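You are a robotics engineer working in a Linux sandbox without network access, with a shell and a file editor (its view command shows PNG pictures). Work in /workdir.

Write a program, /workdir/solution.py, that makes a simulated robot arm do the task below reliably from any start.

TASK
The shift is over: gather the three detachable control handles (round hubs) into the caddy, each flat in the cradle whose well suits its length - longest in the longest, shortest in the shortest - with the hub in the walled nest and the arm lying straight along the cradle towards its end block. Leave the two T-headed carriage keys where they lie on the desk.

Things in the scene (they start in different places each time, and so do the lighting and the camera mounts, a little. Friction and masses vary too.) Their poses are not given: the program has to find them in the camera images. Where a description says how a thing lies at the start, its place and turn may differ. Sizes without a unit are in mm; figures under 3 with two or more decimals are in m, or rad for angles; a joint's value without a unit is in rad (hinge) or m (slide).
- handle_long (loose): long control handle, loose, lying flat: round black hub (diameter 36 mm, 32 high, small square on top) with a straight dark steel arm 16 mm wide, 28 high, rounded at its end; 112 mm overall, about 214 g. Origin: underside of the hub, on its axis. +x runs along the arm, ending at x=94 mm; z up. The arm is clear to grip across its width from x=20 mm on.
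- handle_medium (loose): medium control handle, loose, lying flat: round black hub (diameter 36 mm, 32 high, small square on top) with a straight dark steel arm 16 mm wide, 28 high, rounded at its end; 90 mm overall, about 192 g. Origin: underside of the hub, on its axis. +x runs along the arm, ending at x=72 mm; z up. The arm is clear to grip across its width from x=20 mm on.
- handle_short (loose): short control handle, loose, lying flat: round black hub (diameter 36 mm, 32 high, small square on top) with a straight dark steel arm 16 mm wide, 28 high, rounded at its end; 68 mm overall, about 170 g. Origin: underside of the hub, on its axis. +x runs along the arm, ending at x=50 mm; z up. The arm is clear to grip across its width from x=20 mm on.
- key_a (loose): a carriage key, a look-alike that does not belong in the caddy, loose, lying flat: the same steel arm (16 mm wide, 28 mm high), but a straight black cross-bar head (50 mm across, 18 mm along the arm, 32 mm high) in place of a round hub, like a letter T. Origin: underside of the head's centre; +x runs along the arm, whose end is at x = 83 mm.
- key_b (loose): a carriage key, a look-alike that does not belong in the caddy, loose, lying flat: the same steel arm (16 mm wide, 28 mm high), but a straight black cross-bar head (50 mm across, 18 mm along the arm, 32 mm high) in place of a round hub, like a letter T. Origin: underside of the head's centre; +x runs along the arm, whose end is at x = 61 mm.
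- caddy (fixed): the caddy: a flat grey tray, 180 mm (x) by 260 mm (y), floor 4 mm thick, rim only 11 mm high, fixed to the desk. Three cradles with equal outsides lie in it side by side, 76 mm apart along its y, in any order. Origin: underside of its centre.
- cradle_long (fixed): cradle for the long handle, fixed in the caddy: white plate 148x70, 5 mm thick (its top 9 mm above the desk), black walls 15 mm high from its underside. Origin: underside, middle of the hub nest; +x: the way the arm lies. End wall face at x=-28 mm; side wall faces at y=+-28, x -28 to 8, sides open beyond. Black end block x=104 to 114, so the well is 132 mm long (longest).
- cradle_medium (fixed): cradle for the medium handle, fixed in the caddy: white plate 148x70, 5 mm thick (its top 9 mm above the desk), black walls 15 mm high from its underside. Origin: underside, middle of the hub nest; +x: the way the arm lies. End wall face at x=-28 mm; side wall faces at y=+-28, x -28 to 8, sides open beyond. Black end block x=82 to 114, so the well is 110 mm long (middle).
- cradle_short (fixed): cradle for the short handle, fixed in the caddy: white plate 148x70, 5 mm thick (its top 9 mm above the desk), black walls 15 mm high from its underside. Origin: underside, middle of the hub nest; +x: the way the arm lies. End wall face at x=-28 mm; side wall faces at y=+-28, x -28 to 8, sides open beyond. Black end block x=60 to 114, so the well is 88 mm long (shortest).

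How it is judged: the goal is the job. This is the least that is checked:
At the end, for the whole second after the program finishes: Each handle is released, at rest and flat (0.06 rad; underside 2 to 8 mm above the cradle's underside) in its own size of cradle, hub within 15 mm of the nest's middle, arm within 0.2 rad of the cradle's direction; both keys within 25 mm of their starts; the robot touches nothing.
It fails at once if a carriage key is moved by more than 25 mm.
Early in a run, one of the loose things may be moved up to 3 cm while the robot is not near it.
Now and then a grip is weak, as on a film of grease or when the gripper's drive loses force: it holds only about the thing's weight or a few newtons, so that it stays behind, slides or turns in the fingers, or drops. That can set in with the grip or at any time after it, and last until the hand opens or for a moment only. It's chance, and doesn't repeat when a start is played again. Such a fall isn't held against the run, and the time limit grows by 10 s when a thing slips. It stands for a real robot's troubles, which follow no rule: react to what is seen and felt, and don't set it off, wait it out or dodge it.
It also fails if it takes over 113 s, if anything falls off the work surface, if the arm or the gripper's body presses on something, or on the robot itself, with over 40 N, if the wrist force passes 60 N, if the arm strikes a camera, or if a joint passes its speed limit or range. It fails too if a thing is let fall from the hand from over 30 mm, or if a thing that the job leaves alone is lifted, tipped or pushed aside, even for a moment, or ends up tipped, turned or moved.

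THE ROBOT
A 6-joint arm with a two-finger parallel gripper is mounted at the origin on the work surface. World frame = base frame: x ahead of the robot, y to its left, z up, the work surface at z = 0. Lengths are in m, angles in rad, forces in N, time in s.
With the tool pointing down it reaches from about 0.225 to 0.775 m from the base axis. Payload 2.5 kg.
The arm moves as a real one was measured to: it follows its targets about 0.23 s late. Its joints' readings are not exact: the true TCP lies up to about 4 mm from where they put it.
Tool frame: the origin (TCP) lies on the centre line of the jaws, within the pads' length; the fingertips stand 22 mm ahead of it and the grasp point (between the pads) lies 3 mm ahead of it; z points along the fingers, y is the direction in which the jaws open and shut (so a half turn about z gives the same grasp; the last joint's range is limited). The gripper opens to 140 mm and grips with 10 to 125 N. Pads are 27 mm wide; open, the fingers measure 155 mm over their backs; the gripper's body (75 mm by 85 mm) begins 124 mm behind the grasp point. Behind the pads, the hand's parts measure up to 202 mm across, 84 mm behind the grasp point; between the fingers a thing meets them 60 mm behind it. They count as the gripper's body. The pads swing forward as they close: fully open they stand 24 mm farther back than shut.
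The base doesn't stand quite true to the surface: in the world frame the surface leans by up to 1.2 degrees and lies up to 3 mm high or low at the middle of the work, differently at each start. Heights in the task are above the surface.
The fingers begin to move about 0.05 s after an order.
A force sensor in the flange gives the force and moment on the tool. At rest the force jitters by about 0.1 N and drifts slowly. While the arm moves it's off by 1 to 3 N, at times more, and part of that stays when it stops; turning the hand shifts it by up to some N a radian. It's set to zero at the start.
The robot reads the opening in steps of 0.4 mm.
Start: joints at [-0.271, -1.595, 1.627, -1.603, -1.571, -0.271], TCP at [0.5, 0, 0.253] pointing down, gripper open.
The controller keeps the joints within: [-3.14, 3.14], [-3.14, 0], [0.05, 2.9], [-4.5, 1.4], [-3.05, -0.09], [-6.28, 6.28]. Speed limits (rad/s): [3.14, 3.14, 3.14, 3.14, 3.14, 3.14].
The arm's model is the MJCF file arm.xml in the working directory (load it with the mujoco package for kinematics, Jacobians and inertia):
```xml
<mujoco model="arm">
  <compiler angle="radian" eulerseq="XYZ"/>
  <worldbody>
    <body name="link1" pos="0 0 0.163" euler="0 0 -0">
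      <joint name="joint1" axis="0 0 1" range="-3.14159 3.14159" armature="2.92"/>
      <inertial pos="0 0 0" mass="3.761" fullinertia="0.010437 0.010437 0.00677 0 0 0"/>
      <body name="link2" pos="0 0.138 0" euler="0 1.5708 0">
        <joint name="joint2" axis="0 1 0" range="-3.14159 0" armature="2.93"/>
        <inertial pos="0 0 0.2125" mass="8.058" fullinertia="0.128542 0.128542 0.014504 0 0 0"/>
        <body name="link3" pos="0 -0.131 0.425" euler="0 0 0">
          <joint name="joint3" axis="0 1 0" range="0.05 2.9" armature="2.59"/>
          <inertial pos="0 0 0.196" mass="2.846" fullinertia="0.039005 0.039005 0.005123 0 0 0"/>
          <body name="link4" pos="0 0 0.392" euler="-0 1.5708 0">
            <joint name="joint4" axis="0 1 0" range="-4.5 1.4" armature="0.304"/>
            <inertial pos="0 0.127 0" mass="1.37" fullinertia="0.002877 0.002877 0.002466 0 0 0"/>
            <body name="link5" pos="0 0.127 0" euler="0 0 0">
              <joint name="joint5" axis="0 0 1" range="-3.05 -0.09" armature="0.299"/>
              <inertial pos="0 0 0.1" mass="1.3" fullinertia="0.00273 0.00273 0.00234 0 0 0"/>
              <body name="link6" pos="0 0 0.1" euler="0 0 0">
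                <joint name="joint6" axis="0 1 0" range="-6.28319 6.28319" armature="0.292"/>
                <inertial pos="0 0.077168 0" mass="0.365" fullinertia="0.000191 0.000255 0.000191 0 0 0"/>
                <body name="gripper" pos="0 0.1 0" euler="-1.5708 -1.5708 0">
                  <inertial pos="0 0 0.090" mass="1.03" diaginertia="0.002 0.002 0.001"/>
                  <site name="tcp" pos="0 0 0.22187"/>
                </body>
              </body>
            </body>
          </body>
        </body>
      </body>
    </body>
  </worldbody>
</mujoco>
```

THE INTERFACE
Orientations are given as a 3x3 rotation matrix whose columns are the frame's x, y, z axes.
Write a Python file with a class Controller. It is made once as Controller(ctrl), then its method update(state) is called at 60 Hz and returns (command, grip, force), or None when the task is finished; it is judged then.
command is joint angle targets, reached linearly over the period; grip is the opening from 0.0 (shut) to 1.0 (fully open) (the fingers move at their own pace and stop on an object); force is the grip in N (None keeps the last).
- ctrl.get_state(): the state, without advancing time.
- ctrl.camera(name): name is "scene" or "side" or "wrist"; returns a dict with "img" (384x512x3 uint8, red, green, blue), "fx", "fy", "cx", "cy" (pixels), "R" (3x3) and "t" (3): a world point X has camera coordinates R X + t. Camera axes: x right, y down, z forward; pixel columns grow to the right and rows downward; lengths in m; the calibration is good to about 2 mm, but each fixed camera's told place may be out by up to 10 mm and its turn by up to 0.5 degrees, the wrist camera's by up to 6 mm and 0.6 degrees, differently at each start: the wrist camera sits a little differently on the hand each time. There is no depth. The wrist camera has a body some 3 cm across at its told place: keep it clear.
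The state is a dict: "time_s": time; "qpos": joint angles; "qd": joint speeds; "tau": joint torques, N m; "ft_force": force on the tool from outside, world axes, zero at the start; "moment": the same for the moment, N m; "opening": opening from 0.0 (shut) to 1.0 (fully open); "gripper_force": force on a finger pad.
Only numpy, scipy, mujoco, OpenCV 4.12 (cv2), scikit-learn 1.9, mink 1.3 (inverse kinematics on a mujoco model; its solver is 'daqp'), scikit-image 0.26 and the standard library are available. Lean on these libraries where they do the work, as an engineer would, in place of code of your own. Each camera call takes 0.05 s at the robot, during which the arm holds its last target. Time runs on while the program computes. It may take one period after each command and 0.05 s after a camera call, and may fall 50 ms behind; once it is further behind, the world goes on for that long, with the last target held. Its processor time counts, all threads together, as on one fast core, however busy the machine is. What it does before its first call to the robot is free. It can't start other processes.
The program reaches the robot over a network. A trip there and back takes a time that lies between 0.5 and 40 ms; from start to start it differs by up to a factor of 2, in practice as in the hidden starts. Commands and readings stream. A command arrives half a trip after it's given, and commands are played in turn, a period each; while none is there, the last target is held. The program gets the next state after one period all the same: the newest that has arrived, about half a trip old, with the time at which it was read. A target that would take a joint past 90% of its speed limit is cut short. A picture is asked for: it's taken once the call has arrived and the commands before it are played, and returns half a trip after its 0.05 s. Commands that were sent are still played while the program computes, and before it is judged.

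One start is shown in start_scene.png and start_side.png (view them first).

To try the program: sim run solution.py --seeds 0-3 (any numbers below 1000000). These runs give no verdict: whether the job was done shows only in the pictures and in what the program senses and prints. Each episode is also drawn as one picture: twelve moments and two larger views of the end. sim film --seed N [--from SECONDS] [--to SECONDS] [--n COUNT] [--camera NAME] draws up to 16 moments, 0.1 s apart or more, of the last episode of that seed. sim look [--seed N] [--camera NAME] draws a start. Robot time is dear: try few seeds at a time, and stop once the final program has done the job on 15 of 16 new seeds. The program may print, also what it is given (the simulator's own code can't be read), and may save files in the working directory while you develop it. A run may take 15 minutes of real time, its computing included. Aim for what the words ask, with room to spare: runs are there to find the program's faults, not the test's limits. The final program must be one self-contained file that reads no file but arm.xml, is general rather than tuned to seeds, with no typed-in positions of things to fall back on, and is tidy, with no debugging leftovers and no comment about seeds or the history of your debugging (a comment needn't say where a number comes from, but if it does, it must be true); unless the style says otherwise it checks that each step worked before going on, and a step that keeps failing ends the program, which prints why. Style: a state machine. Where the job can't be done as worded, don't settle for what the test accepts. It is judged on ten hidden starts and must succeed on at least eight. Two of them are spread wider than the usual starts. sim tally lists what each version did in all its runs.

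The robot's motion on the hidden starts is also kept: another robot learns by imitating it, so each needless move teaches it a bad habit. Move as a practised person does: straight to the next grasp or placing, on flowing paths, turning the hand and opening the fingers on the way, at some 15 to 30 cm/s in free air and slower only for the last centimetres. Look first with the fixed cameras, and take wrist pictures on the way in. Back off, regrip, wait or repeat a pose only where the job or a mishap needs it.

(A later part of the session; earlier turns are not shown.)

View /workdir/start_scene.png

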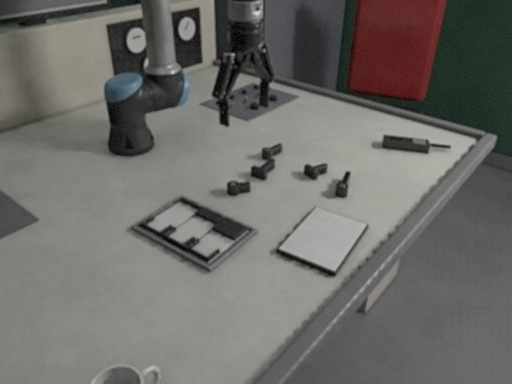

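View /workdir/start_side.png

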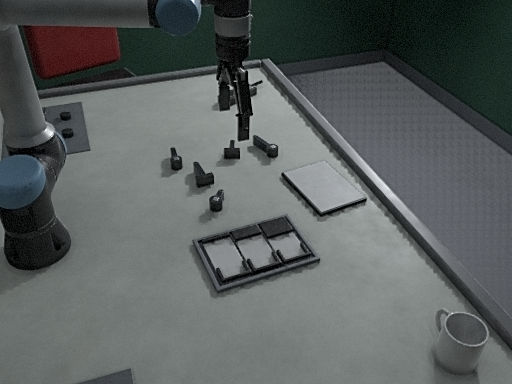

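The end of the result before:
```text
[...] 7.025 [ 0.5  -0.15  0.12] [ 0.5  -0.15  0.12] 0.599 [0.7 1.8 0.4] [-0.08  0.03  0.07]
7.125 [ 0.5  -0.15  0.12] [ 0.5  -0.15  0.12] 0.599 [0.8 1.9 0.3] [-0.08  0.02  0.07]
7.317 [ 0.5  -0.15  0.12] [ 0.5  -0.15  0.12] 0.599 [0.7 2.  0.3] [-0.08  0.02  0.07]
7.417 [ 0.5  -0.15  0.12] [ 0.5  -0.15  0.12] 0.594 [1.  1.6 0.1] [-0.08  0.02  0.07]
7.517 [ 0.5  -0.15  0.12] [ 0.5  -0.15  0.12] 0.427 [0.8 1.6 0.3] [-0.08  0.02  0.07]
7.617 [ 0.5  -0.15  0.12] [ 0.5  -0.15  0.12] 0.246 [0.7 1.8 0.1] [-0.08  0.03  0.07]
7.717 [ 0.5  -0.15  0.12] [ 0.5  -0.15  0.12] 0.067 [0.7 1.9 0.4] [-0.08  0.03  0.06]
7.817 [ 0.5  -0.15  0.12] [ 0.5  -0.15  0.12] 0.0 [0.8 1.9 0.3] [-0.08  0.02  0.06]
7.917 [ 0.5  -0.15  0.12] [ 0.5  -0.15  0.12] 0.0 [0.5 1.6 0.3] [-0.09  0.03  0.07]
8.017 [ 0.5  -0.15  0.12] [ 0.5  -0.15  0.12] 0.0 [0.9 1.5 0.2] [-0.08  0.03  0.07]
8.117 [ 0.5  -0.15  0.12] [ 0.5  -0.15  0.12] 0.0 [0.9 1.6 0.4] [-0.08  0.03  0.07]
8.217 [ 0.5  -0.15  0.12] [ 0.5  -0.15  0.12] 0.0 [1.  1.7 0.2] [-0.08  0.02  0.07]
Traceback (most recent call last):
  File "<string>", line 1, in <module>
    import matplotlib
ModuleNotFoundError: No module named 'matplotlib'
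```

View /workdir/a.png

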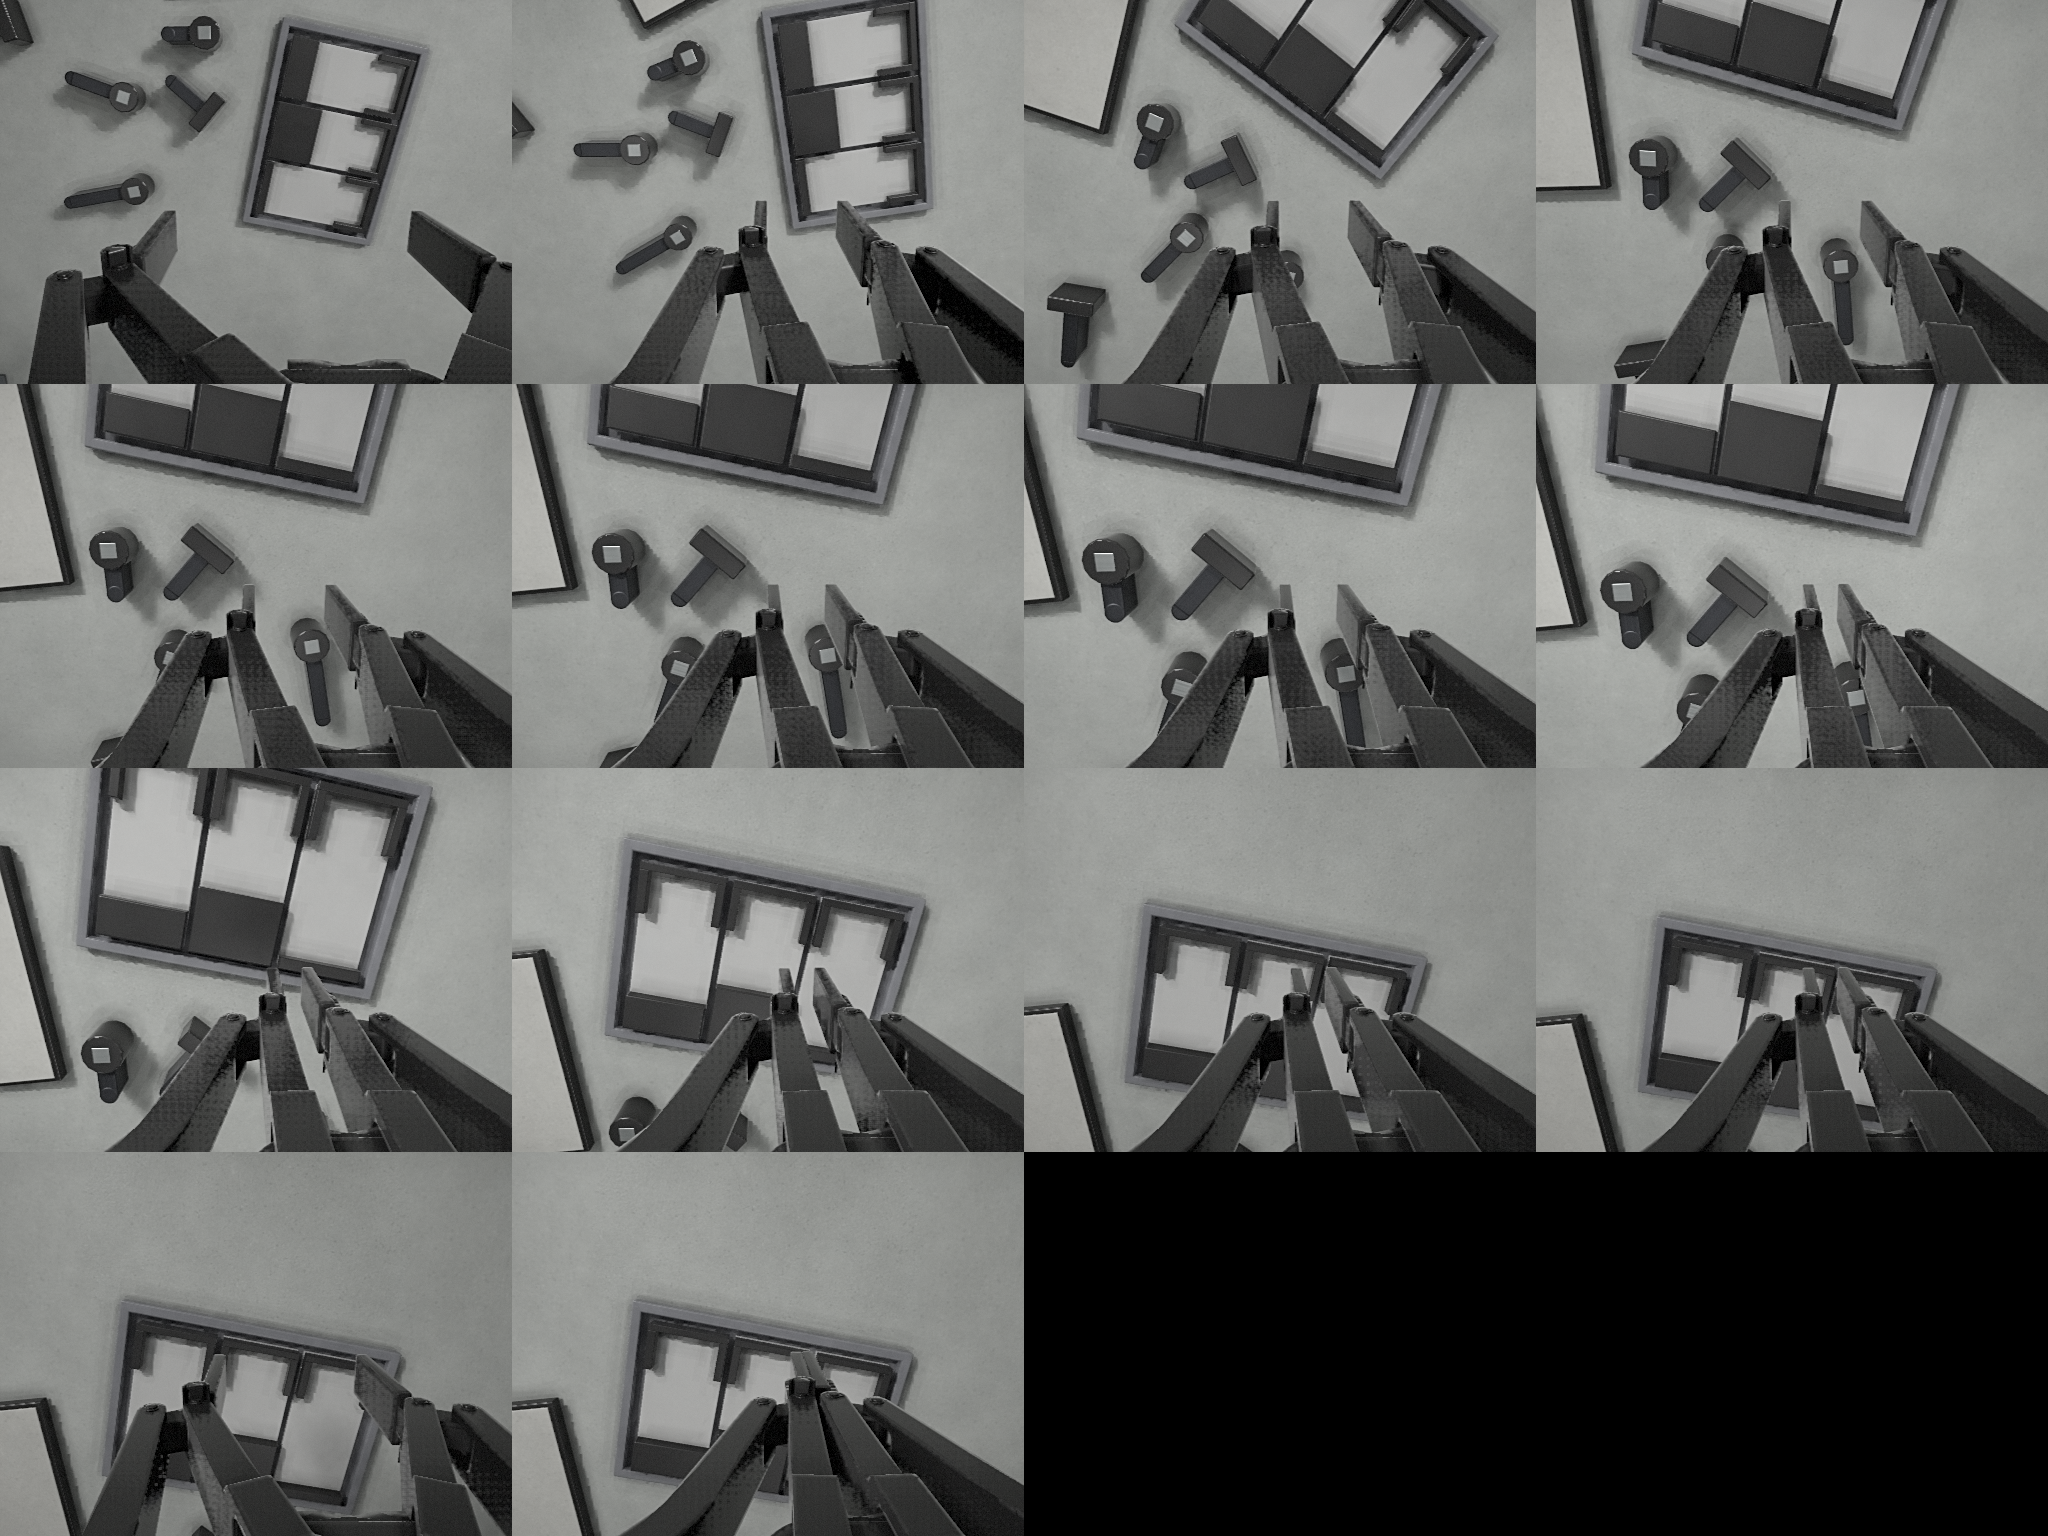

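```bash
cd /workdir; cat > p1_head.py <<'E'
"""Gather three control handles into their cradles and leave the carriage keys alone.

Perception fits solid models of the things to the pictures; one filter holds their poses
together with the errors of the cameras and the lean of the desk. Motion is a sum of
overlapping minimum-jerk strokes. Controller, at the end, is the state machine.

The "hand" frame lies at the TCP, with z up the fingers and x away from the wrist camera,
so that it is parallel to the frame of a handle that is gripped with its hub in full view.
"""
import itertools
from collections import deque, namedtuple

import cv2
import mink
import mujoco
import numpy as np
from scipy.optimize import linear_sum_assignment
from scipy.spatial.transform import Rotation

cv2.setNumThreads(1)

# ---------------------------------------------------------------- geometry

ARM_END = {"long": 0.094, "medium": 0.072, "short": 0.050, "key_a": 0.083, "key_b": 0.061}
BLOCK_START = {"long": 0.104, "medium": 0.082, "short": 0.060}
HANDLES, THINGS = tuple(BLOCK_START), tuple(ARM_END)
ARM_WIDTH, ARM_HEIGHT, HUB_RADIUS, HUB_HEIGHT = 0.016, 0.028, 0.018, 0.032
NEST_X, CRADLE_PITCH, PLATE_TOP, WALL_TOP = -0.040, 0.076, 0.009, 0.019
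STROKE, PAD_WIDTH, PAD_THICKNESS, TIP_SHUT = 0.140, 0.027, 0.0075, 0.022
REACH = (0.225, 0.775)
HAND_IN_TOOL = np.diag([-1.0, 1.0, -1.0, 1.0])

VAGUE, LIGHT, DARK, HIDDEN = range(4)
Part = namedtuple("Part", "corners shade")  # a convex solid and the shade it shows


def wrap(angle):
    return (angle + np.pi) % (2 * np.pi) - np.pi


def frame(x=0.0, y=0.0, z=0.0, yaw=0.0, pitch=0.0, roll=0.0):
    """The 4x4 transform of a pose."""
    T = np.eye(4)
    turn = np.empty(4)
    mujoco.mju_euler2Quat(turn, np.array([yaw, pitch, roll], float), "zyx")
    matrix = np.empty(9)
    mujoco.mju_quat2Mat(matrix, turn)
    T[:3, :3], T[:3, 3] = matrix.reshape(3, 3), (x, y, z)
    return T


def heading(T):
    return np.arctan2(T[1, 0], T[0, 0])


def apply(T, points):
    return points @ T[:3, :3].T + T[:3, 3]


def box(xs, ys, zs):
    return np.array(list(itertools.product(xs, ys, zs)), float)


def prism(outline, top):
    return np.array([(x, y, z) for x, y in outline for z in (0.0, top)])


def arc(x, radius, start, stop, count):
    return [(x + radius * np.cos(a), radius * np.sin(a)) for a in np.linspace(start, stop, count)]


def thing_parts(name):
    half = ARM_WIDTH / 2
    outline = [(0, half), (0, -half)] + arc(ARM_END[name] - half, half, -np.pi / 2, np.pi / 2, 9)
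    arm = Part(prism(outline, ARM_HEIGHT), DARK)
    if name not in HANDLES:
        return [arm, Part(box((-0.009, 0.009), (-0.025, 0.025), (0, HUB_HEIGHT)), DARK)]
    hub = Part(prism(arc(0, HUB_RADIUS, 0, 2 * np.pi, 33)[:-1], HUB_HEIGHT), DARK)
    square = Part(box((-0.007, 0.007), (-0.007, 0.007), (0.034,)), LIGHT)
    return [arm, hub, square]


def caddy_parts(order):
    """The caddy in drawing order, with the cradles of the named handles from -y to +y."""
    parts = [Part(box((-0.09, 0.09), (-0.13, 0.13), (0, 0.011)), VAGUE),
             Part(box((-0.082, 0.082), (-0.122, 0.122), (PLATE_TOP,)), DARK)]
    nests = [np.array([NEST_X, CRADLE_PITCH * slot, 0]) for slot in (-1, 0, 1)]
    parts += [Part(box((-0.030, 0.110), (-0.035, 0.035), (PLATE_TOP,)) + n, LIGHT) for n in nests]
    for nest, name in zip(nests, order):
        for xs, ys in (((-0.034, -0.028), (-0.035, 0.035)),
                       ((-0.034, 0.008), (0.028, 0.035)),
                       ((-0.034, 0.008), (-0.035, -0.028)),
                       ((BLOCK_START[name], 0.114), (-0.035, 0.035))):
            parts.append(Part(box(xs, ys, (PLATE_TOP, WALL_TOP)) + nest, DARK))
    return parts


def tip_height(gap):
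    """Height of the fingertips in the hand frame: they swing back as the jaws open."""
    return 0.1 - np.sqrt(0.1 ** 2 - (gap / 2 - 0.005) ** 2) - TIP_SHUT


def pad_parts(gap):
    tip = tip_height(gap)
    return [Part(box((-PAD_WIDTH / 2, PAD_WIDTH / 2),
                     (side * gap / 2, side * (gap / 2 + PAD_THICKNESS)),
                     (tip, tip + 0.065)), DARK) for side in (-1, 1)]


def linkage_parts(gap):
    """Generous bounds on the hand behind its pads."""
    tip, inner = tip_height(gap), gap / 2
    parts = [Part(box((-0.038, 0.038), (-0.045, 0.045), (0.121, 0.135)), HIDDEN)]
    for side in (-1, 1):
        knuckle = box((-0.016, 0.016), (inner, inner + 0.016), (tip + 0.045, tip + 0.065))
        links = np.vstack([box((-0.019, 0.019), (inner - 0.001, inner + 0.040), (tip + 0.068,)),
                           box((-0.022, 0.022), (0.004, 0.070 + inner / 2), (0.135,))])
        parts += [Part(corners * (1, side, 1), HIDDEN) for corners in (knuckle, links)]
    return parts


SHAPES = {name: thing_parts(name) for name in THINGS}

E
cat > p2_see.py <<'E'

# ---------------------------------------------------------------- pictures

def fill(canvas, pixels, value):
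    """Paint the convex hull of some points."""
    hull = cv2.convexHull(np.clip(pixels * 16, -1e5, 1e5).round().astype(np.int32))
    cv2.fillConvexPoly(canvas, hull, value, cv2.LINE_8, 4)


def sample(image, pixels, outside, method=cv2.INTER_LINEAR):
    return cv2.remap(image, pixels.astype(np.float32), None, method,
                     borderMode=cv2.BORDER_CONSTANT, borderValue=outside)


class View:
    """One picture, with the robot's posture when it was taken."""

    def __init__(self, name, shot, hand, gap, joints):
        self.name, self.hand, self.gap, self.joints = name, hand, gap, joints
        self.grey = shot["img"].mean(axis=2, dtype=np.float32)
        self.focal = np.array([shot["fx"], shot["fy"]])
        self.centre = np.array([shot["cx"], shot["cy"]])
        self.told = self.extrinsic(shot)
        self.level = self.desk_brightness()
        self.dark = np.clip((0.72 - self.grey / self.level) / 0.24, 0, 1)

    @staticmethod
    def extrinsic(shot):
        T = np.eye(4)
        T[:3, :3], T[:3, 3] = shot["R"], shot["t"]
        return T

    def project(self, points):
        """Pixels of points that are given in camera coordinates."""
        return points[..., :2] / np.maximum(points[..., 2:], 0.02) * self.focal + self.centre

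    def desk_brightness(self):
        """The picture as the bare desk would show: a robust quadratic over the work area."""
        height, width = self.grey.shape
        v, u = (a.ravel() for a in np.mgrid[4:height:8, 4:width:8])
        eye = np.linalg.inv(self.told)
        rays = np.c_[(np.c_[u, v] - self.centre) / self.focal, np.ones(len(u))] @ eye[:3, :3].T
        ground = eye[:2, 3] + rays[:, :2] * eye[2, 3] / np.maximum(-rays[:, 2:], 1e-3)
        near = (np.hypot(*ground.T) < REACH[1]) & (ground[:, 0] > 0)
        u, v, grey = u / width - 0.5, v / height - 0.5, self.grey[v, u]
        basis = np.c_[np.ones(len(u)), u, v, u * u, u * v, v * v]
        level = np.full(len(u), np.percentile(grey[near], 65))
        for band in (0.2, 0.15, 0.1, 0.1):
            use = near & (np.abs(grey / level - 1) < band)
            normal = basis[use].T @ basis[use] + np.diag([1e-6] + [0.3] * 5)
            level = basis @ np.linalg.solve(normal, basis[use].T @ grey[use])
        level = np.maximum(level, 20).reshape(height // 8, width // 8).astype(np.float32)
        return cv2.resize(level, (width, height))


class Grid:
    """A square-celled patch of the desk."""

    def __init__(self, centre, half_size, step):
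        counts = np.round(np.broadcast_to(half_size, 2) / step).astype(int)
        xs, ys = (c + step * np.arange(-n, n + 1) for c, n in zip(centre, counts))
        self.xy, self.step = np.stack(np.meshgrid(xs, ys), axis=-1), step


def plan_view(parts, yaw, step, radius, values):
    """The parts seen from straight above, centred on their origin; values: shade -> number."""
    cells = int(np.ceil(radius / step))
    canvas = np.zeros((3 * (2 * cells + 1),) * 2, np.float32)
    turn = frame(yaw=yaw)
    for part in parts:
        fill(canvas, 3 * (apply(turn, part.corners)[:, :2] / step + cells) + 1, values[part.shade])
    return cv2.resize(canvas, (2 * cells + 1,) * 2, interpolation=cv2.INTER_AREA)


def stencil(name, yaw, step):
    """Weights that favour a thing's footprint with clear desk round it, about its middle."""
    middle = (ARM_END[name] / 2, 0, 0)
    parts = [Part(p.corners - middle, DARK) for p in SHAPES[name]]
    inside = plan_view(parts, yaw, step, ARM_END[name] / 2 + 0.032, {DARK: 1.0})
    size = 2 * round(0.009 / step) + 1
    around = cv2.dilate(inside, cv2.getStructuringElement(cv2.MORPH_ELLIPSE, (size, size)))
    return 2 * inside - around


def correlate(image, weights):
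    return cv2.filter2D(image, -1, weights, borderType=cv2.BORDER_CONSTANT)


def stencil_scores(occupied, grid, name, yaws):
    """For each yaw and cell, the area that speaks for the thing less the area against it."""
    votes = 2 * occupied - 1
    return np.stack([correlate(votes, stencil(name, yaw, grid.step)) for yaw in yaws]) * grid.step ** 2


def best_pose(scores, grid, name, yaws, allowed):
    """The best (score, x, y, yaw) with the thing's middle on an allowed cell."""
    k, row, col = np.unravel_index(np.where(allowed, scores, -1).argmax(), scores.shape)
    along = np.array([np.cos(yaws[k]), np.sin(yaws[k])])
    return (scores[k, row, col], *(grid.xy[row, col] - along * ARM_END[name] / 2), yaws[k])


# ---------------------------------------------------------------- the estimate of the scene

class Scene:
    """An iterated Kalman filter over the things' poses and the errors of the set-up.

    Poses are (x, y, z, yaw, pitch, roll) on the desk, or in the hand for the held handle.
    A camera's error is a shift, a turn and the swelling of dark shapes in pixels. "wobble"
    is the error of the hand's pose in the latest wrist picture.
    """

    LYING = (0.02, 0.02, 0.0005, 0.3, 0.003, 0.003)
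    WOBBLE = (0.0006,) * 3 + (0.001,) * 3
    PRIORS = {"scene": (0.006,) * 3 + (0.005,) * 3 + (0.3,),
              "side": (0.006,) * 3 + (0.005,) * 3 + (0.3,),
              "wrist": (0.004,) * 3 + (0.006,) * 3 + (0.3,),
              "wobble": WOBBLE, "desk": (0.003, 0.012, 0.012),
              **dict.fromkeys(("caddy",) + THINGS, LYING)}
    MIDDLE = np.array([np.mean(REACH), 0.0])

    def __init__(self):
        ends = np.cumsum([len(s) for s in self.PRIORS.values()])
        self.at = {n: slice(end - len(s), end) for (n, s), end in zip(self.PRIORS.items(), ends)}
        self.x = np.zeros(ends[-1])
        self.cov = np.diag(np.concatenate(list(self.PRIORS.values())) ** 2)
        self.shapes = {}
        self.order = None
        self.held = None

    def __getitem__(self, name):
        return self.x[self.at[name]]

    def reset(self, name, value, sigma):
        at = self.at[name]
        self.x[at] = value
        self.cov[at, :] = self.cov[:, at] = 0
        self.cov[at, at] = np.diag(np.square(sigma))

    def loosen(self, name, sigma):
        self.cov[self.at[name], self.at[name]] += np.diag(np.square(sigma))

    def put(self, name, pose, sigma=LYING):
        self.shapes[name] = caddy_parts(self.order) if name == "caddy" else SHAPES[name]
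        self.reset(name, pose, sigma)

    def desk(self):
        height, pitch, roll = self["desk"]
        return frame(*self.MIDDLE, height, 0, pitch, roll) @ frame(*-self.MIDDLE)

    def world(self, name):
        return self.desk() @ frame(*self[name])

    def nest(self, name):
        """Where a handle's origin belongs, on the desk."""
        slot = self.order.index(name) - 1
        return frame(*self["caddy"]) @ frame(NEST_X, CRADLE_PITCH * slot, PLATE_TOP)

    # ---- what a camera should see

    def to_camera(self, view, in_hand):
        """From the hand's or the desk's frame to the camera's."""
        error = self[view.name][:6]
        if view.name == "wrist" and not in_hand:
            error = error + self["wobble"]
        return frame(*error) @ view.told @ (view.hand if in_hand else self.desk())

    def bodies(self, view):
        """(name, parts, transform to the camera), with the nearer ones later."""
        desk, hand = self.to_camera(view, False), self.to_camera(view, True)
        bodies = [(n, parts, (hand if n == self.held else desk) @ frame(*self[n]))
                  for n, parts in self.shapes.items()]
        bodies.sort(key=lambda b: (b[0] != "caddy", -np.linalg.norm(b[2][:3, 3])))
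        return bodies + [("pads", pad_parts(view.gap), hand),
                         ("links", linkage_parts(view.gap), hand)]

    def render(self, view, without=(), fingers=HIDDEN):
        """The shade expected in each pixel."""
        shades = np.full(view.grey.shape, LIGHT, np.uint8)
        robot = np.zeros_like(shades)
        for name, parts, T in self.bodies(view):
            if name in without:
                continue
            for part in parts:
                pixels = view.project(apply(T, part.corners))
                if name == "links" or (name == "pads" and fingers == HIDDEN):
                    fill(robot, pixels, 1)
                else:
                    fill(shades, pixels, part.shade)
        if view.name != "wrist":
            spine = apply(view.told, view.joints)
            ends = view.project(spine).round().astype(int).tolist()
            for a, b, depth in zip(ends, ends[1:], spine[:, 2]):
                cv2.line(robot, a, b, 1, int(0.15 * view.focal[0] / depth))
        shades[cv2.dilate(robot, np.ones((5, 5), np.uint8)) > 0] = HIDDEN
        return shades

    def outline(self, view, shades, parts, T):
        """Points of the parts' outlines where dark meets light, and normals to the light side."""
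        points, normals = [], []
        for part in parts:
            if part.shade == VAGUE:
                continue
            pixels = view.project(apply(T, part.corners))
            hull = cv2.convexHull(pixels.astype(np.float32), returnPoints=False).ravel()
            hull = np.append(hull, hull[0])
            sides = np.diff(pixels[hull], axis=0)
            lengths = np.hypot(*sides.T) + 1e-9
            ends = np.cumsum(lengths)
            along = np.arange(0.01, ends[-1], 4.0 if view.name == "wrist" else 2.0)
            k = np.searchsorted(ends, along)
            back = ((ends[k] - along) / lengths[k])[:, None]
            points.append(part.corners[hull[k]] * back + part.corners[hull[k + 1]] * (1 - back))
            outward = sides[k][:, ::-1] * (1, -1) / lengths[k, None]
            normals.append(outward if part.shade == DARK else -outward)
        points, normals = np.vstack(points), np.vstack(normals)
        probes = view.project(apply(T, points))[:, None] + normals[:, None] * [[-1.3], [1.5], [3]]
        keep = (sample(shades, probes, HIDDEN, cv2.INTER_NEAREST) == (DARK, LIGHT, LIGHT)).all(axis=1)
        return points[keep], normals[keep]

    @staticmethod
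    def edge_offsets(view, pixels, normals, span):
        """How far along each normal the picture steps from dark to light, and if it does."""
        steps = np.arange(-span - 2, span + 2.1, 0.5)
        grey = sample(view.grey, pixels[:, None] + normals[:, None] * steps[:, None], np.nan)
        rise = np.nan_to_num(grey[:, 2:] - grey[:, :-2])
        contrast = np.nan_to_num((grey[:, 6:] - grey[:, :-6]) / (grey[:, :-6] + 10))
        middle = rise[:, 2:-2]
        peak = (middle >= rise[:, 1:-3]) & (middle > rise[:, 3:-1])
        merit = peak * contrast * middle.clip(0) ** 0.5 / (1 + (steps[3:-3] / span) ** 2)
        rows, k = np.arange(len(pixels)), merit.argmax(axis=1)
        before, top, after = (rise[rows, k + i] for i in (1, 2, 3))
        fraction = 0.5 * (after - before) / np.maximum(2 * top - before - after, 1e-6)
        return steps[k + 3] + 0.5 * fraction.clip(-1, 1), contrast[rows, k] * peak[rows, k] > 0.2

    # ---- the filter

    def jacobian(self, view, name, T, points, normals):
        """How the points' pixels move along the normals as the state changes."""
        seen = apply(T, points)
        lateral = normals * view.focal / seen[:, 2:]
        push = np.c_[lateral, -(lateral * seen[:, :2]).sum(axis=1) / seen[:, 2]]
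        J = np.zeros((len(points), len(self.x)))
        camera = np.c_[push, np.cross(seen, push)[:, ::-1]]
        J[:, self.at[view.name]] = np.c_[camera, np.ones(len(points))]
        if name == "pads":
            return J
        pose = frame(*self[name])
        push, lever = push @ T[:3, :3] @ pose[:3, :3].T, points @ pose[:3, :3].T
        axes = np.c_[(0, 0, 1), frame(yaw=self[name][3])[:3, 1], pose[:3, 0]]
        J[:, self.at[name]] = np.c_[push, np.cross(lever, push) @ axes]
        if name != self.held:
            lever = lever + pose[:3, 3] - (*self.MIDDLE, 0)
            J[:, self.at["desk"]] = np.c_[push[:, 2], np.cross(lever, push)[:, 1::-1]]
            if view.name == "wrist":
                J[:, self.at["wobble"]] = camera
        return J

    def sighting(self, view, name, point, pixel):
        """Correct the state so that a point of a body falls near a pixel."""
        T = self.to_camera(view, False) @ frame(*self[name])
        J = self.jacobian(view, name, T, np.array([point, point]), np.eye(2))
        J[:, self.at[view.name].stop - 1] = 0
        gain = self.cov @ J.T @ np.linalg.inv(J @ self.cov @ J.T + 4 * np.eye(2))
        self.x += gain @ (pixel - view.project(apply(T, np.array(point))))
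        self.cov -= gain @ J @ self.cov

    def fit(self, views, names, spans=(5, 3, 2, 2)):
        """Fit the named bodies to the pictures' edges.

        Returns for each body (outline points in view, share of them that lie on an edge).
        """
        prior, information = self.x.copy(), np.linalg.inv(self.cov)
        for span in spans:
            normal, pull = information.copy(), information @ (prior - self.x)
            hits = {name: [] for name in names}
            for view in views:
                shades = self.render(view, fingers=DARK if "pads" in names else HIDDEN)
                for name, parts, T in self.bodies(view):
                    if name not in names or (name == "pads" and view.name != "wrist"):
                        continue
                    points, normals = self.outline(view, shades, parts, T)
                    if len(points) == 0:
                        continue
                    miss, found = self.edge_offsets(view, view.project(apply(T, points)), normals, span)
                    miss -= self[view.name][6]
                    hits[name].extend(found & (np.abs(miss) < 1.2))
                    # Neighbouring points share their errors, so a long outline counts for less.
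                    weight = found / (1 + (3 * miss / span) ** 2) ** 2 / (0.5 + len(points) / 100)
                    J = self.jacobian(view, name, T, points, normals)
                    normal += J.T @ (J * weight[:, None])
                    pull += J.T @ (weight * miss)
            self.x += np.linalg.solve(normal, pull)
        self.cov = np.linalg.inv(normal)
        return {name: (len(h), np.mean(h) if h else 0.0) for name, h in hits.items()}

    # ---- searching

    def pixels(self, view, grid, height):
        T = self.to_camera(view, False)
        return view.project(grid.xy @ T[:3, :2].T + (T[:3, 2] * height + T[:3, 3]))

    def occupancy(self, view, grid, without, floor=0.0):
        """How dark a thing-high column on each cell looks; NaN where something else may be."""
        known = cv2.dilate((self.render(view, without) != LIGHT).astype(np.uint8), np.ones((3, 3)))
        # Closing fills in the bright square and the glints on a hub.
        distance = np.linalg.norm(apply(view.told, np.append(grid.xy.mean(axis=(0, 1)), 0)))
        size = 2 * int(0.009 * view.focal[0] / distance) + 1
        solid = cv2.morphologyEx(view.dark, cv2.MORPH_CLOSE, np.ones((size, size)))
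        outer = cv2.morphologyEx(solid, cv2.MORPH_OPEN, np.ones((2 * size, 2 * size)))
        dark = np.where(known, np.nan, np.maximum(view.dark, outer))
        layers = [sample(dark, self.pixels(view, grid, floor + h), np.nan) for h in (0.003, 0.014, 0.025)]
        clear = np.fmin.reduce(layers)
        return np.where(np.isnan(layers).any(axis=0) & ~(clear < 0.5), np.nan, clear)

    def find_caddy(self, views):
        """Search the work area for the caddy and tell the order of its cradles."""
        values = {VAGUE: 0.4, LIGHT: 0.0, DARK: 1.0}
        orders = list(itertools.permutations(HANDLES))

        def match(tones, grid, order, yaw):
            pattern = plan_view(caddy_parts(order), yaw, grid.step, 0.165, values)
            scores = cv2.matchTemplate(tones, pattern, cv2.TM_CCOEFF_NORMED)
            _, score, _, (col, row) = cv2.minMaxLoc(scores)
            return score, grid.xy[row + len(pattern) // 2, col + len(pattern) // 2]

        def tones(view, grid):
            shade = np.clip((1 - view.grey / view.level) / 0.6, 0, 1)
            return sample(shade, self.pixels(view, grid, 0.014), 0.0)

        grid = Grid(self.MIDDLE, (0.42, 0.85), 0.005)
        both = cv2.GaussianBlur(np.mean([tones(v, grid) for v in views], axis=0), (0, 0), 1)
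        rough = [(*match(both, grid, ("medium",) * 3, yaw), yaw) for yaw in np.radians(range(0, 360, 10))]
        _, centre, rough_yaw = max(rough, key=lambda r: r[0])

        grid = Grid(centre, 0.2, 0.004)
        maps = [tones(v, grid) for v in views]

        def merit(guess):
            return sum(match(m, grid, *guess)[0] for m in maps)

        self.order, yaw = max(itertools.product(orders, (rough_yaw, rough_yaw + np.pi)), key=merit)
        _, yaw = max(((self.order, yaw + d) for d in np.radians(range(-8, 9, 2))), key=merit)
        self.order, _ = max(((order, yaw) for order in orders), key=merit)
        point = (0.0, 0.0, 0.014)
        pixels = [v.project(apply(self.to_camera(v, False), np.append(match(m, grid, self.order, yaw)[1], point[2])))
                  for v, m in zip(views, maps)]
        self.put("caddy", (*centre, 0, yaw, 0, 0))
        for view, pixel in zip(views, pixels):
            self.sighting(view, "caddy", point, pixel)
        return self.fit(views, ["caddy"], (3, 2, 2, 2))["caddy"][1]

    def find_things(self, views, names):
        """Search the work area for the named things, which lie flat on the desk."""
        grid = Grid(self.MIDDLE, (0.33, 0.70), 0.003)
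        radius = np.linalg.norm(grid.xy, axis=2)
        maps = [self.occupancy(view, grid, names) for view in views]
        # What is left of the cameras' errors shifts their maps a little against each other.
        shifts, merged = [np.zeros(2)], np.where(radius < REACH[1] + 0.05, maps[0], 0)
        for other in maps[1:]:
            fine = [np.nan_to_num(m) - cv2.blur(np.nan_to_num(m), (15, 15)) for m in (other, merged)]
            match = cv2.matchTemplate(fine[0], fine[1][6:-6, 6:-6], cv2.TM_CCORR)
            shift = np.array(cv2.minMaxLoc(match)[3]) - 6
            shifts.append(shift * grid.step)
            merged = np.fmin(merged, np.roll(other, -shift[::-1], axis=(0, 1)))
        merged = np.nan_to_num(merged, nan=0.4).astype(np.float32)

        yaws = np.radians(range(0, 360, 10))
        anything = stencil_scores(merged, grid, "short", yaws[::2]).max(axis=0)
        anything[(radius < REACH[0]) | (radius > REACH[1])] = -1
        sites = []
        for _ in range(len(names) + 2):
            row, col = np.unravel_index(anything.argmax(), anything.shape)
            window = np.s_[max(row - 36, 0):row + 37, max(col - 36, 0):col + 37]
            patch = Grid((0, 0), 0, grid.step)
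            patch.xy = grid.xy[window]
            near = np.linalg.norm(patch.xy - grid.xy[row, col], axis=2) < 0.032
            site = [best_pose(stencil_scores(merged[window], patch, n, yaws), patch, n, yaws, near)
                    for n in names]
            sites.append(site)
            (_, x, y, yaw), name = max(zip(site, names))
            along, across = np.moveaxis((grid.xy - (x, y)) @ frame(yaw=yaw)[:2, :2], 2, 0)
            anything[np.hypot(along - along.clip(0, ARM_END[name]), across) < 0.027] = -1
        sites = np.array(sites)
        self.dbg = merged, sites, shifts
        for site, k in zip(*linear_sum_assignment(sites[:, :, 0], maximize=True)):
            _, x, y, yaw = sites[site, k]
            self.put(names[k], (x, y, 0, yaw, 0, 0))
        point = np.array([0.03, 0, 0.014])
        seen = [(view, name, view.project(apply(self.to_camera(view, False) @ frame(*shift) @ frame(*self[name]), point)))
                for view, shift in zip(views, shifts) for name in names]
        for view, name, pixel in seen:
            self.sighting(view, name, point, pixel)

E
cat > t1.py <<'E'
import pickle,time,sys
exec(open('p1_head.py').read()+open('p2_see.py').read())
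np.set_printoptions(precision=4,suppress=True,linewidth=200)
m=mujoco.MjModel.from_xml_path('arm.xml');d=mujoco.MjData(m)
def fk(q):
    d.qpos[:]=q;mujoco.mj_kinematics(m,d);T=np.eye(4);T[:3,:3]=d.site_xmat[0].reshape(3,3);T[:3,3]=d.site_xpos[0]
    H=T@HAND_IN_TOOL
    return H,np.vstack([np.zeros(3),d.xpos[1:],apply(H,np.array([0,0,.15]))])
def draw(sc,v,k=2,fingers=HIDDEN):
    im=cv2.resize(cv2.cvtColor(np.clip(v.grey*1.4,0,255).astype('u1'),8),None,fx=k,fy=k,interpolation=2)
    sh=sc.render(v,fingers=fingers)
    h=cv2.resize((sh==HIDDEN).astype('u1'),None,fx=k,fy=k,interpolation=0)>0
    im[h,0]=np.clip(im[h,0].astype(int)+70,0,255)
    for n,parts,T in sc.bodies(v):
        if n=='links':continue
        p,nn=sc.outline(v,sh,parts,T)
        col={'long':(0,0,255),'medium':(0,255,0),'short':(255,255,0),'key_a':(255,0,255),'key_b':(0,160,255)}.get(n,(0,255,255))
        for u in v.project(apply(T,p)): cv2.circle(im,tuple(((u+.5)*k*16-8).round().astype(int).tolist()),14,col,-1,16,4)
    return im
def survey(D):
    H,J=fk(D['st']['qpos']);t=time.process_time()
    V=[View(n,D[n],H,.14,J) for n in('side','scene','wrist')]
    sc=Scene()
    a=sc.fit(V[2:],['pads'],(12,8,5,3,2,2));mt=sc['wrist'].copy()
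    b=sc.find_caddy(V[:2]);t1=time.process_time()-t
    sc.find_things(V,THINGS)
    c=sc.fit(V,THINGS+('caddy',),(5,4,3,2,2))
    print('pads',np.array(a['pads']),mt,'caddy',round(b,2),sc.order,'t',round(t1,2),round(time.process_time()-t,2),{k:round(float(x[1]),2) for k,x in c.items()},sc['desk'])
    return sc,V
if __name__=='__main__':
  ims=[];mg=[]
  for i in range(16):
    sc,V=survey(pickle.load(open(f'data/s{i}.pk','rb')))
    S=sc.dbg[1][:,:,0]*1e6
    al=sorted((sum(S[p[k],k] for k in range(5)) for p in itertools.permutations(range(7),5)),reverse=True)
    print('   ',i,'margin',round(al[0]-al[1]),S.max(1).round(),np.array(sc.dbg[2]).ravel()*1e3,[round(sc[n][6],2) for n in('side','scene','wrist')])
    ims.append(np.hstack([draw(sc,V[0])[200:700,330:730],draw(sc,V[1])[200:700,230:780],cv2.resize(draw(sc,V[2],fingers=DARK),(667,500),interpolation=3)]));mg.append(sc.dbg[0])
  for k in range(4): cv2.imwrite(f'o{k}.png',np.vstack(ims[4*k:4*k+4]))
  cv2.imwrite('a.png',np.vstack([np.hstack(mg[:8]),np.hstack(mg[8:])])*255)
E
python t1.py
```

```text
pads [55.      0.5273] [-0.0024  0.004   0.0002 -0.0027 -0.0016 -0.0017 -0.1084] caddy 1.0 ('medium', 'short', 'long') t 0.16 1.47 {'long': 0.96, 'medium': 0.92, 'short': 0.91, 'key_a': 0.89, 'key_b': 0.9, 'caddy': 0.95} [0.0005 0.0156 0.0001]
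    0 margin 226 [2944. 3381. 3284. 2066. 2619. 1972. 1604.] [ 0.  0.  3.  0. -3.  9.] [np.float64(-0.26), np.float64(-0.57), np.float64(-0.25)]
pads [56.      0.5893] [ 0.0016  0.0036 -0.0017 -0.0015  0.0006 -0.002   0.0449] caddy 0.92 ('short', 'long', 'medium') t 0.14 1.35 {'long': 0.96, 'medium': 0.95, 'short': 0.94, 'key_a': 0.82, 'key_b': 0.96, 'caddy': 0.93} [0.0003 0.002  0.0134]
    1 margin 353 [2696. 2997. 3216. 3643. 2450. 2141. 2101.] [ 0.  0. -3.  6.  3.  0.] [np.float64(-0.31), np.float64(-0.4), np.float64(-0.09)]
pads [58.      0.7241] [ 0.002   0.0057  0.0013  0.0014  0.0001 -0.0022 -0.2827] caddy 0.92 ('medium', 'long', 'short') t 0.14 1.31 {'long': 0.92, 'medium': 0.89, 'short': 0.85, 'key_a': 0.98, 'key_b': 0.91, 'caddy': 0.93} [-0.0004 -0.0035  0.0128]
    2 margin 63 [3119. 3550. 3710. 2083. 3073. 1955. 2355.] [ 0.  0. -9.  0. -3. -3.] [np.float64(-0.31), np.float64(-0.63), np.float64(-0.23)]
pads [56.      0.6429] [-0.0001  0.003  -0.0033  0.0017  0.0012 -0.0009 -0.115 ] caddy 0.9 ('long', 'medium', 'short') t 0.12 1.19 {'long': 0.94, 'medium': 0.88, 'short': 0.95, 'key_a': 0.93, 'key_b': 0.92, 'caddy': 0.93} [-0.0025 -0.0189  0.0035]
    3 margin 552 [2760. 3652. 2956. 3629. 2717. 1833. 1850.] [ 0.  0. -3.  3. -3. 12.] [np.float64(-0.29), np.float64(-0.67), np.float64(-0.3)]
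pads [43.     0.814] [ 0.0017 -0.0018  0.0007  0.006   0.0017  0.0013 -0.049 ] caddy 0.94 ('short', 'long', 'medium') t 0.13 1.24 {'long': 0.95, 'medium': 0.96, 'short': 0.93, 'key_a': 0.9, 'key_b': 0.88, 'caddy': 0.94} [-0.0008 -0.0009  0.0157]
    4 margin 478 [2641. 3168. 3553. 3633. 3082. 2361. 2361.] [ 0.  0.  0. -3.  3.  6.] [np.float64(-0.26), np.float64(-0.7), np.float64(-0.11)]
pads [45.      0.8889] [ 0.0007  0.0006  0.0037 -0.0028 -0.0011 -0.     -0.0866] caddy 0.91 ('medium', 'short', 'long') t 0.12 1.25 {'long': 0.95, 'medium': 0.88, 'short': 0.91, 'key_a': 0.96, 'key_b': 0.96, 'caddy': 0.95} [ 0.0013  0.0142 -0.0037]
    5 margin 220 [2450. 3483. 3093. 3297. 2315. 1835. 2513.] [0. 0. 0. 0. 9. 3.] [np.float64(-0.22), np.float64(-0.47), np.float64(-0.21)]
pads [60.    0.65] [ 0.0021  0.0037 -0.0053 -0.0035  0.0008 -0.0017 -0.1798] caddy 0.78 ('medium', 'long', 'short') t 0.13 1.28 {'long': 0.88, 'medium': 0.95, 'short': 0.91, 'key_a': 0.9, 'key_b': 0.96, 'caddy': 0.92} [0.0011 0.0098 0.0043]
    6 margin 82 [2958. 2959. 3137. 3425. 1895. 2107. 2529.] [ 0.  0. -3.  0.  0.  0.] [np.float64(-0.36), np.float64(-0.53), np.float64(-0.27)]
pads [54.      0.8889] [-0.0004  0.003  -0.0025 -0.0022 -0.0013 -0.0008 -0.2926] caddy 0.94 ('long', 'medium', 'short') t 0.12 1.27 {'long': 0.92, 'medium': 0.87, 'short': 0.91, 'key_a': 0.99, 'key_b': 0.97, 'caddy': 0.94} [-0.0004 -0.0048  0.0132]
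    7 margin 512 [2515. 3384. 2906. 2780. 3339. 2208. 1878.] [ 0.  0. -6.  0.  0. -9.] [np.float64(-0.28), np.float64(-0.48), np.float64(-0.21)]
pads [56.     0.375] [-0.0007  0.0035 -0.0012 -0.0004 -0.0001 -0.002  -0.0843] caddy 0.92 ('medium', 'long', 'short') t 0.14 1.24 {'long': 0.97, 'medium': 0.67, 'short': 0.52, 'key_a': 0.98, 'key_b': 0.9, 'caddy': 0.93} [-0.0003  0.0069 -0.0041]
    8 margin 112 [2292. 2990. 3144. 3355. 2052. 2105. 1624.] [ 0.  0.  3. -3. -3. 12.] [np.float64(-0.23), np.float64(-0.52), np.float64(-0.28)]
pads [52.      0.8654] [ 0.0028  0.0027 -0.0016  0.0029  0.0016  0.0001 -0.207 ] caddy 0.97 ('short', 'medium', 'long') t 0.13 1.25 {'long': 0.96, 'medium': 0.91, 'short': 0.89, 'key_a': 0.73, 'key_b': 0.94, 'caddy': 0.96} [-0.0003  0.0076 -0.0047]
    9 margin 8 [3123. 2255. 3618. 2226. 2217. 2325. 1938.] [ 0.  0.  6.  3. 12.  0.] [np.float64(-0.2), np.float64(-0.61), np.float64(-0.19)]
pads [58.      0.3448] [ 0.0022  0.0054  0.0008  0.0007  0.001  -0.0024 -0.0899] caddy 0.91 ('long', 'short', 'medium') t 0.13 1.3 {'long': 0.93, 'medium': 0.96, 'short': 0.94, 'key_a': 0.75, 'key_b': 0.79, 'caddy': 0.92} [-0.003  -0.0066 -0.0078]
    10 margin 19 [3003. 3345. 2586. 2012. 2489. 2102. 2450.] [0. 0. 0. 0. 6. 9.] [np.float64(-0.2), np.float64(-0.64), np.float64(-0.28)]
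pads [44.      0.3409] [-0.0003  0.0011  0.0076 -0.0024 -0.0018  0.0002  0.0365] caddy 0.89 ('medium', 'long', 'short') t 0.13 1.27 {'long': 0.91, 'medium': 0.95, 'short': 0.97, 'key_a': 0.94, 'key_b': 0.94, 'caddy': 0.91} [0.0042 0.012  0.0069]
    11 margin 314 [3100. 2355. 3088. 3451. 2870. 2038. 1954.] [ 0.  0. -3.  3. -3. -6.] [np.float64(-0.18), np.float64(-0.45), np.float64(-0.23)]
pads [55.   0.8] [-0.0002  0.0019 -0.0043  0.0009 -0.0007 -0.0009 -0.1655] caddy 0.92 ('medium', 'short', 'long') t 0.14 1.3 {'long': 0.99, 'medium': 0.42, 'short': 0.9, 'key_a': 0.93, 'key_b': 0.88, 'caddy': 0.93} [ 0.0003 -0.015  -0.0124]
    12 margin 25 [2798. 3420. 2751. 1960. 1820. 1877. 2268.] [0. 0. 3. 3. 6. 6.] [np.float64(-0.24), np.float64(-0.59), np.float64(-0.12)]
pads [55.   0.8] [ 0.0035  0.0031 -0.0029  0.0033  0.0019 -0.0009 -0.1393] caddy 0.96 ('short', 'medium', 'long') t 0.14 1.3 {'long': 0.97, 'medium': 0.93, 'short': 0.93, 'key_a': 0.93, 'key_b': 0.99, 'caddy': 0.95} [0.0001 0.0066 0.0025]
    13 margin 542 [3729. 2338. 3633. 2954. 2729. 1909. 1840.] [0. 0. 3. 0. 6. 6.] [np.float64(-0.27), np.float64(-0.66), np.float64(-0.19)]
pads [56.      0.9107] [ 0.0017  0.0047 -0.0002 -0.0018 -0.0003 -0.001  -0.2988] caddy 0.97 ('medium', 'long', 'short') t 0.13 1.3 {'long': 0.93, 'medium': 0.97, 'short': 0.95, 'key_a': 0.89, 'key_b': 0.99, 'caddy': 0.97} [-0.0003 -0.0113 -0.0059]
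    14 margin 0 [3270. 3068. 2201. 3060. 1917. 2295. 2138.] [0. 0. 3. 3. 9. 6.] [np.float64(-0.25), np.float64(-0.42), np.float64(-0.2)]
pads [52.      0.5577] [-0.0022  0.0033  0.0018 -0.0011 -0.0013 -0.0011 -0.0659] caddy 0.95 ('short', 'long', 'medium') t 0.14 1.44 {'long': 0.94, 'medium': 0.89, 'short': 0.99, 'key_a': 0.89, 'key_b': 0.95, 'caddy': 0.95} [0.0018 0.0003 0.017 ]
    15 margin 252 [3538. 2302. 3184. 3661. 2695. 2462. 1796.] [ 0.  0. -3.  0. -3.  9.] [np.float64(-0.26), np.float64(-0.66), np.float64(-0.27)]
[ WARN:0@22.466] global loadsave.cpp:1063 imwrite_ Unsupported depth image for selected encoder is fallbacked to CV_8U.
```

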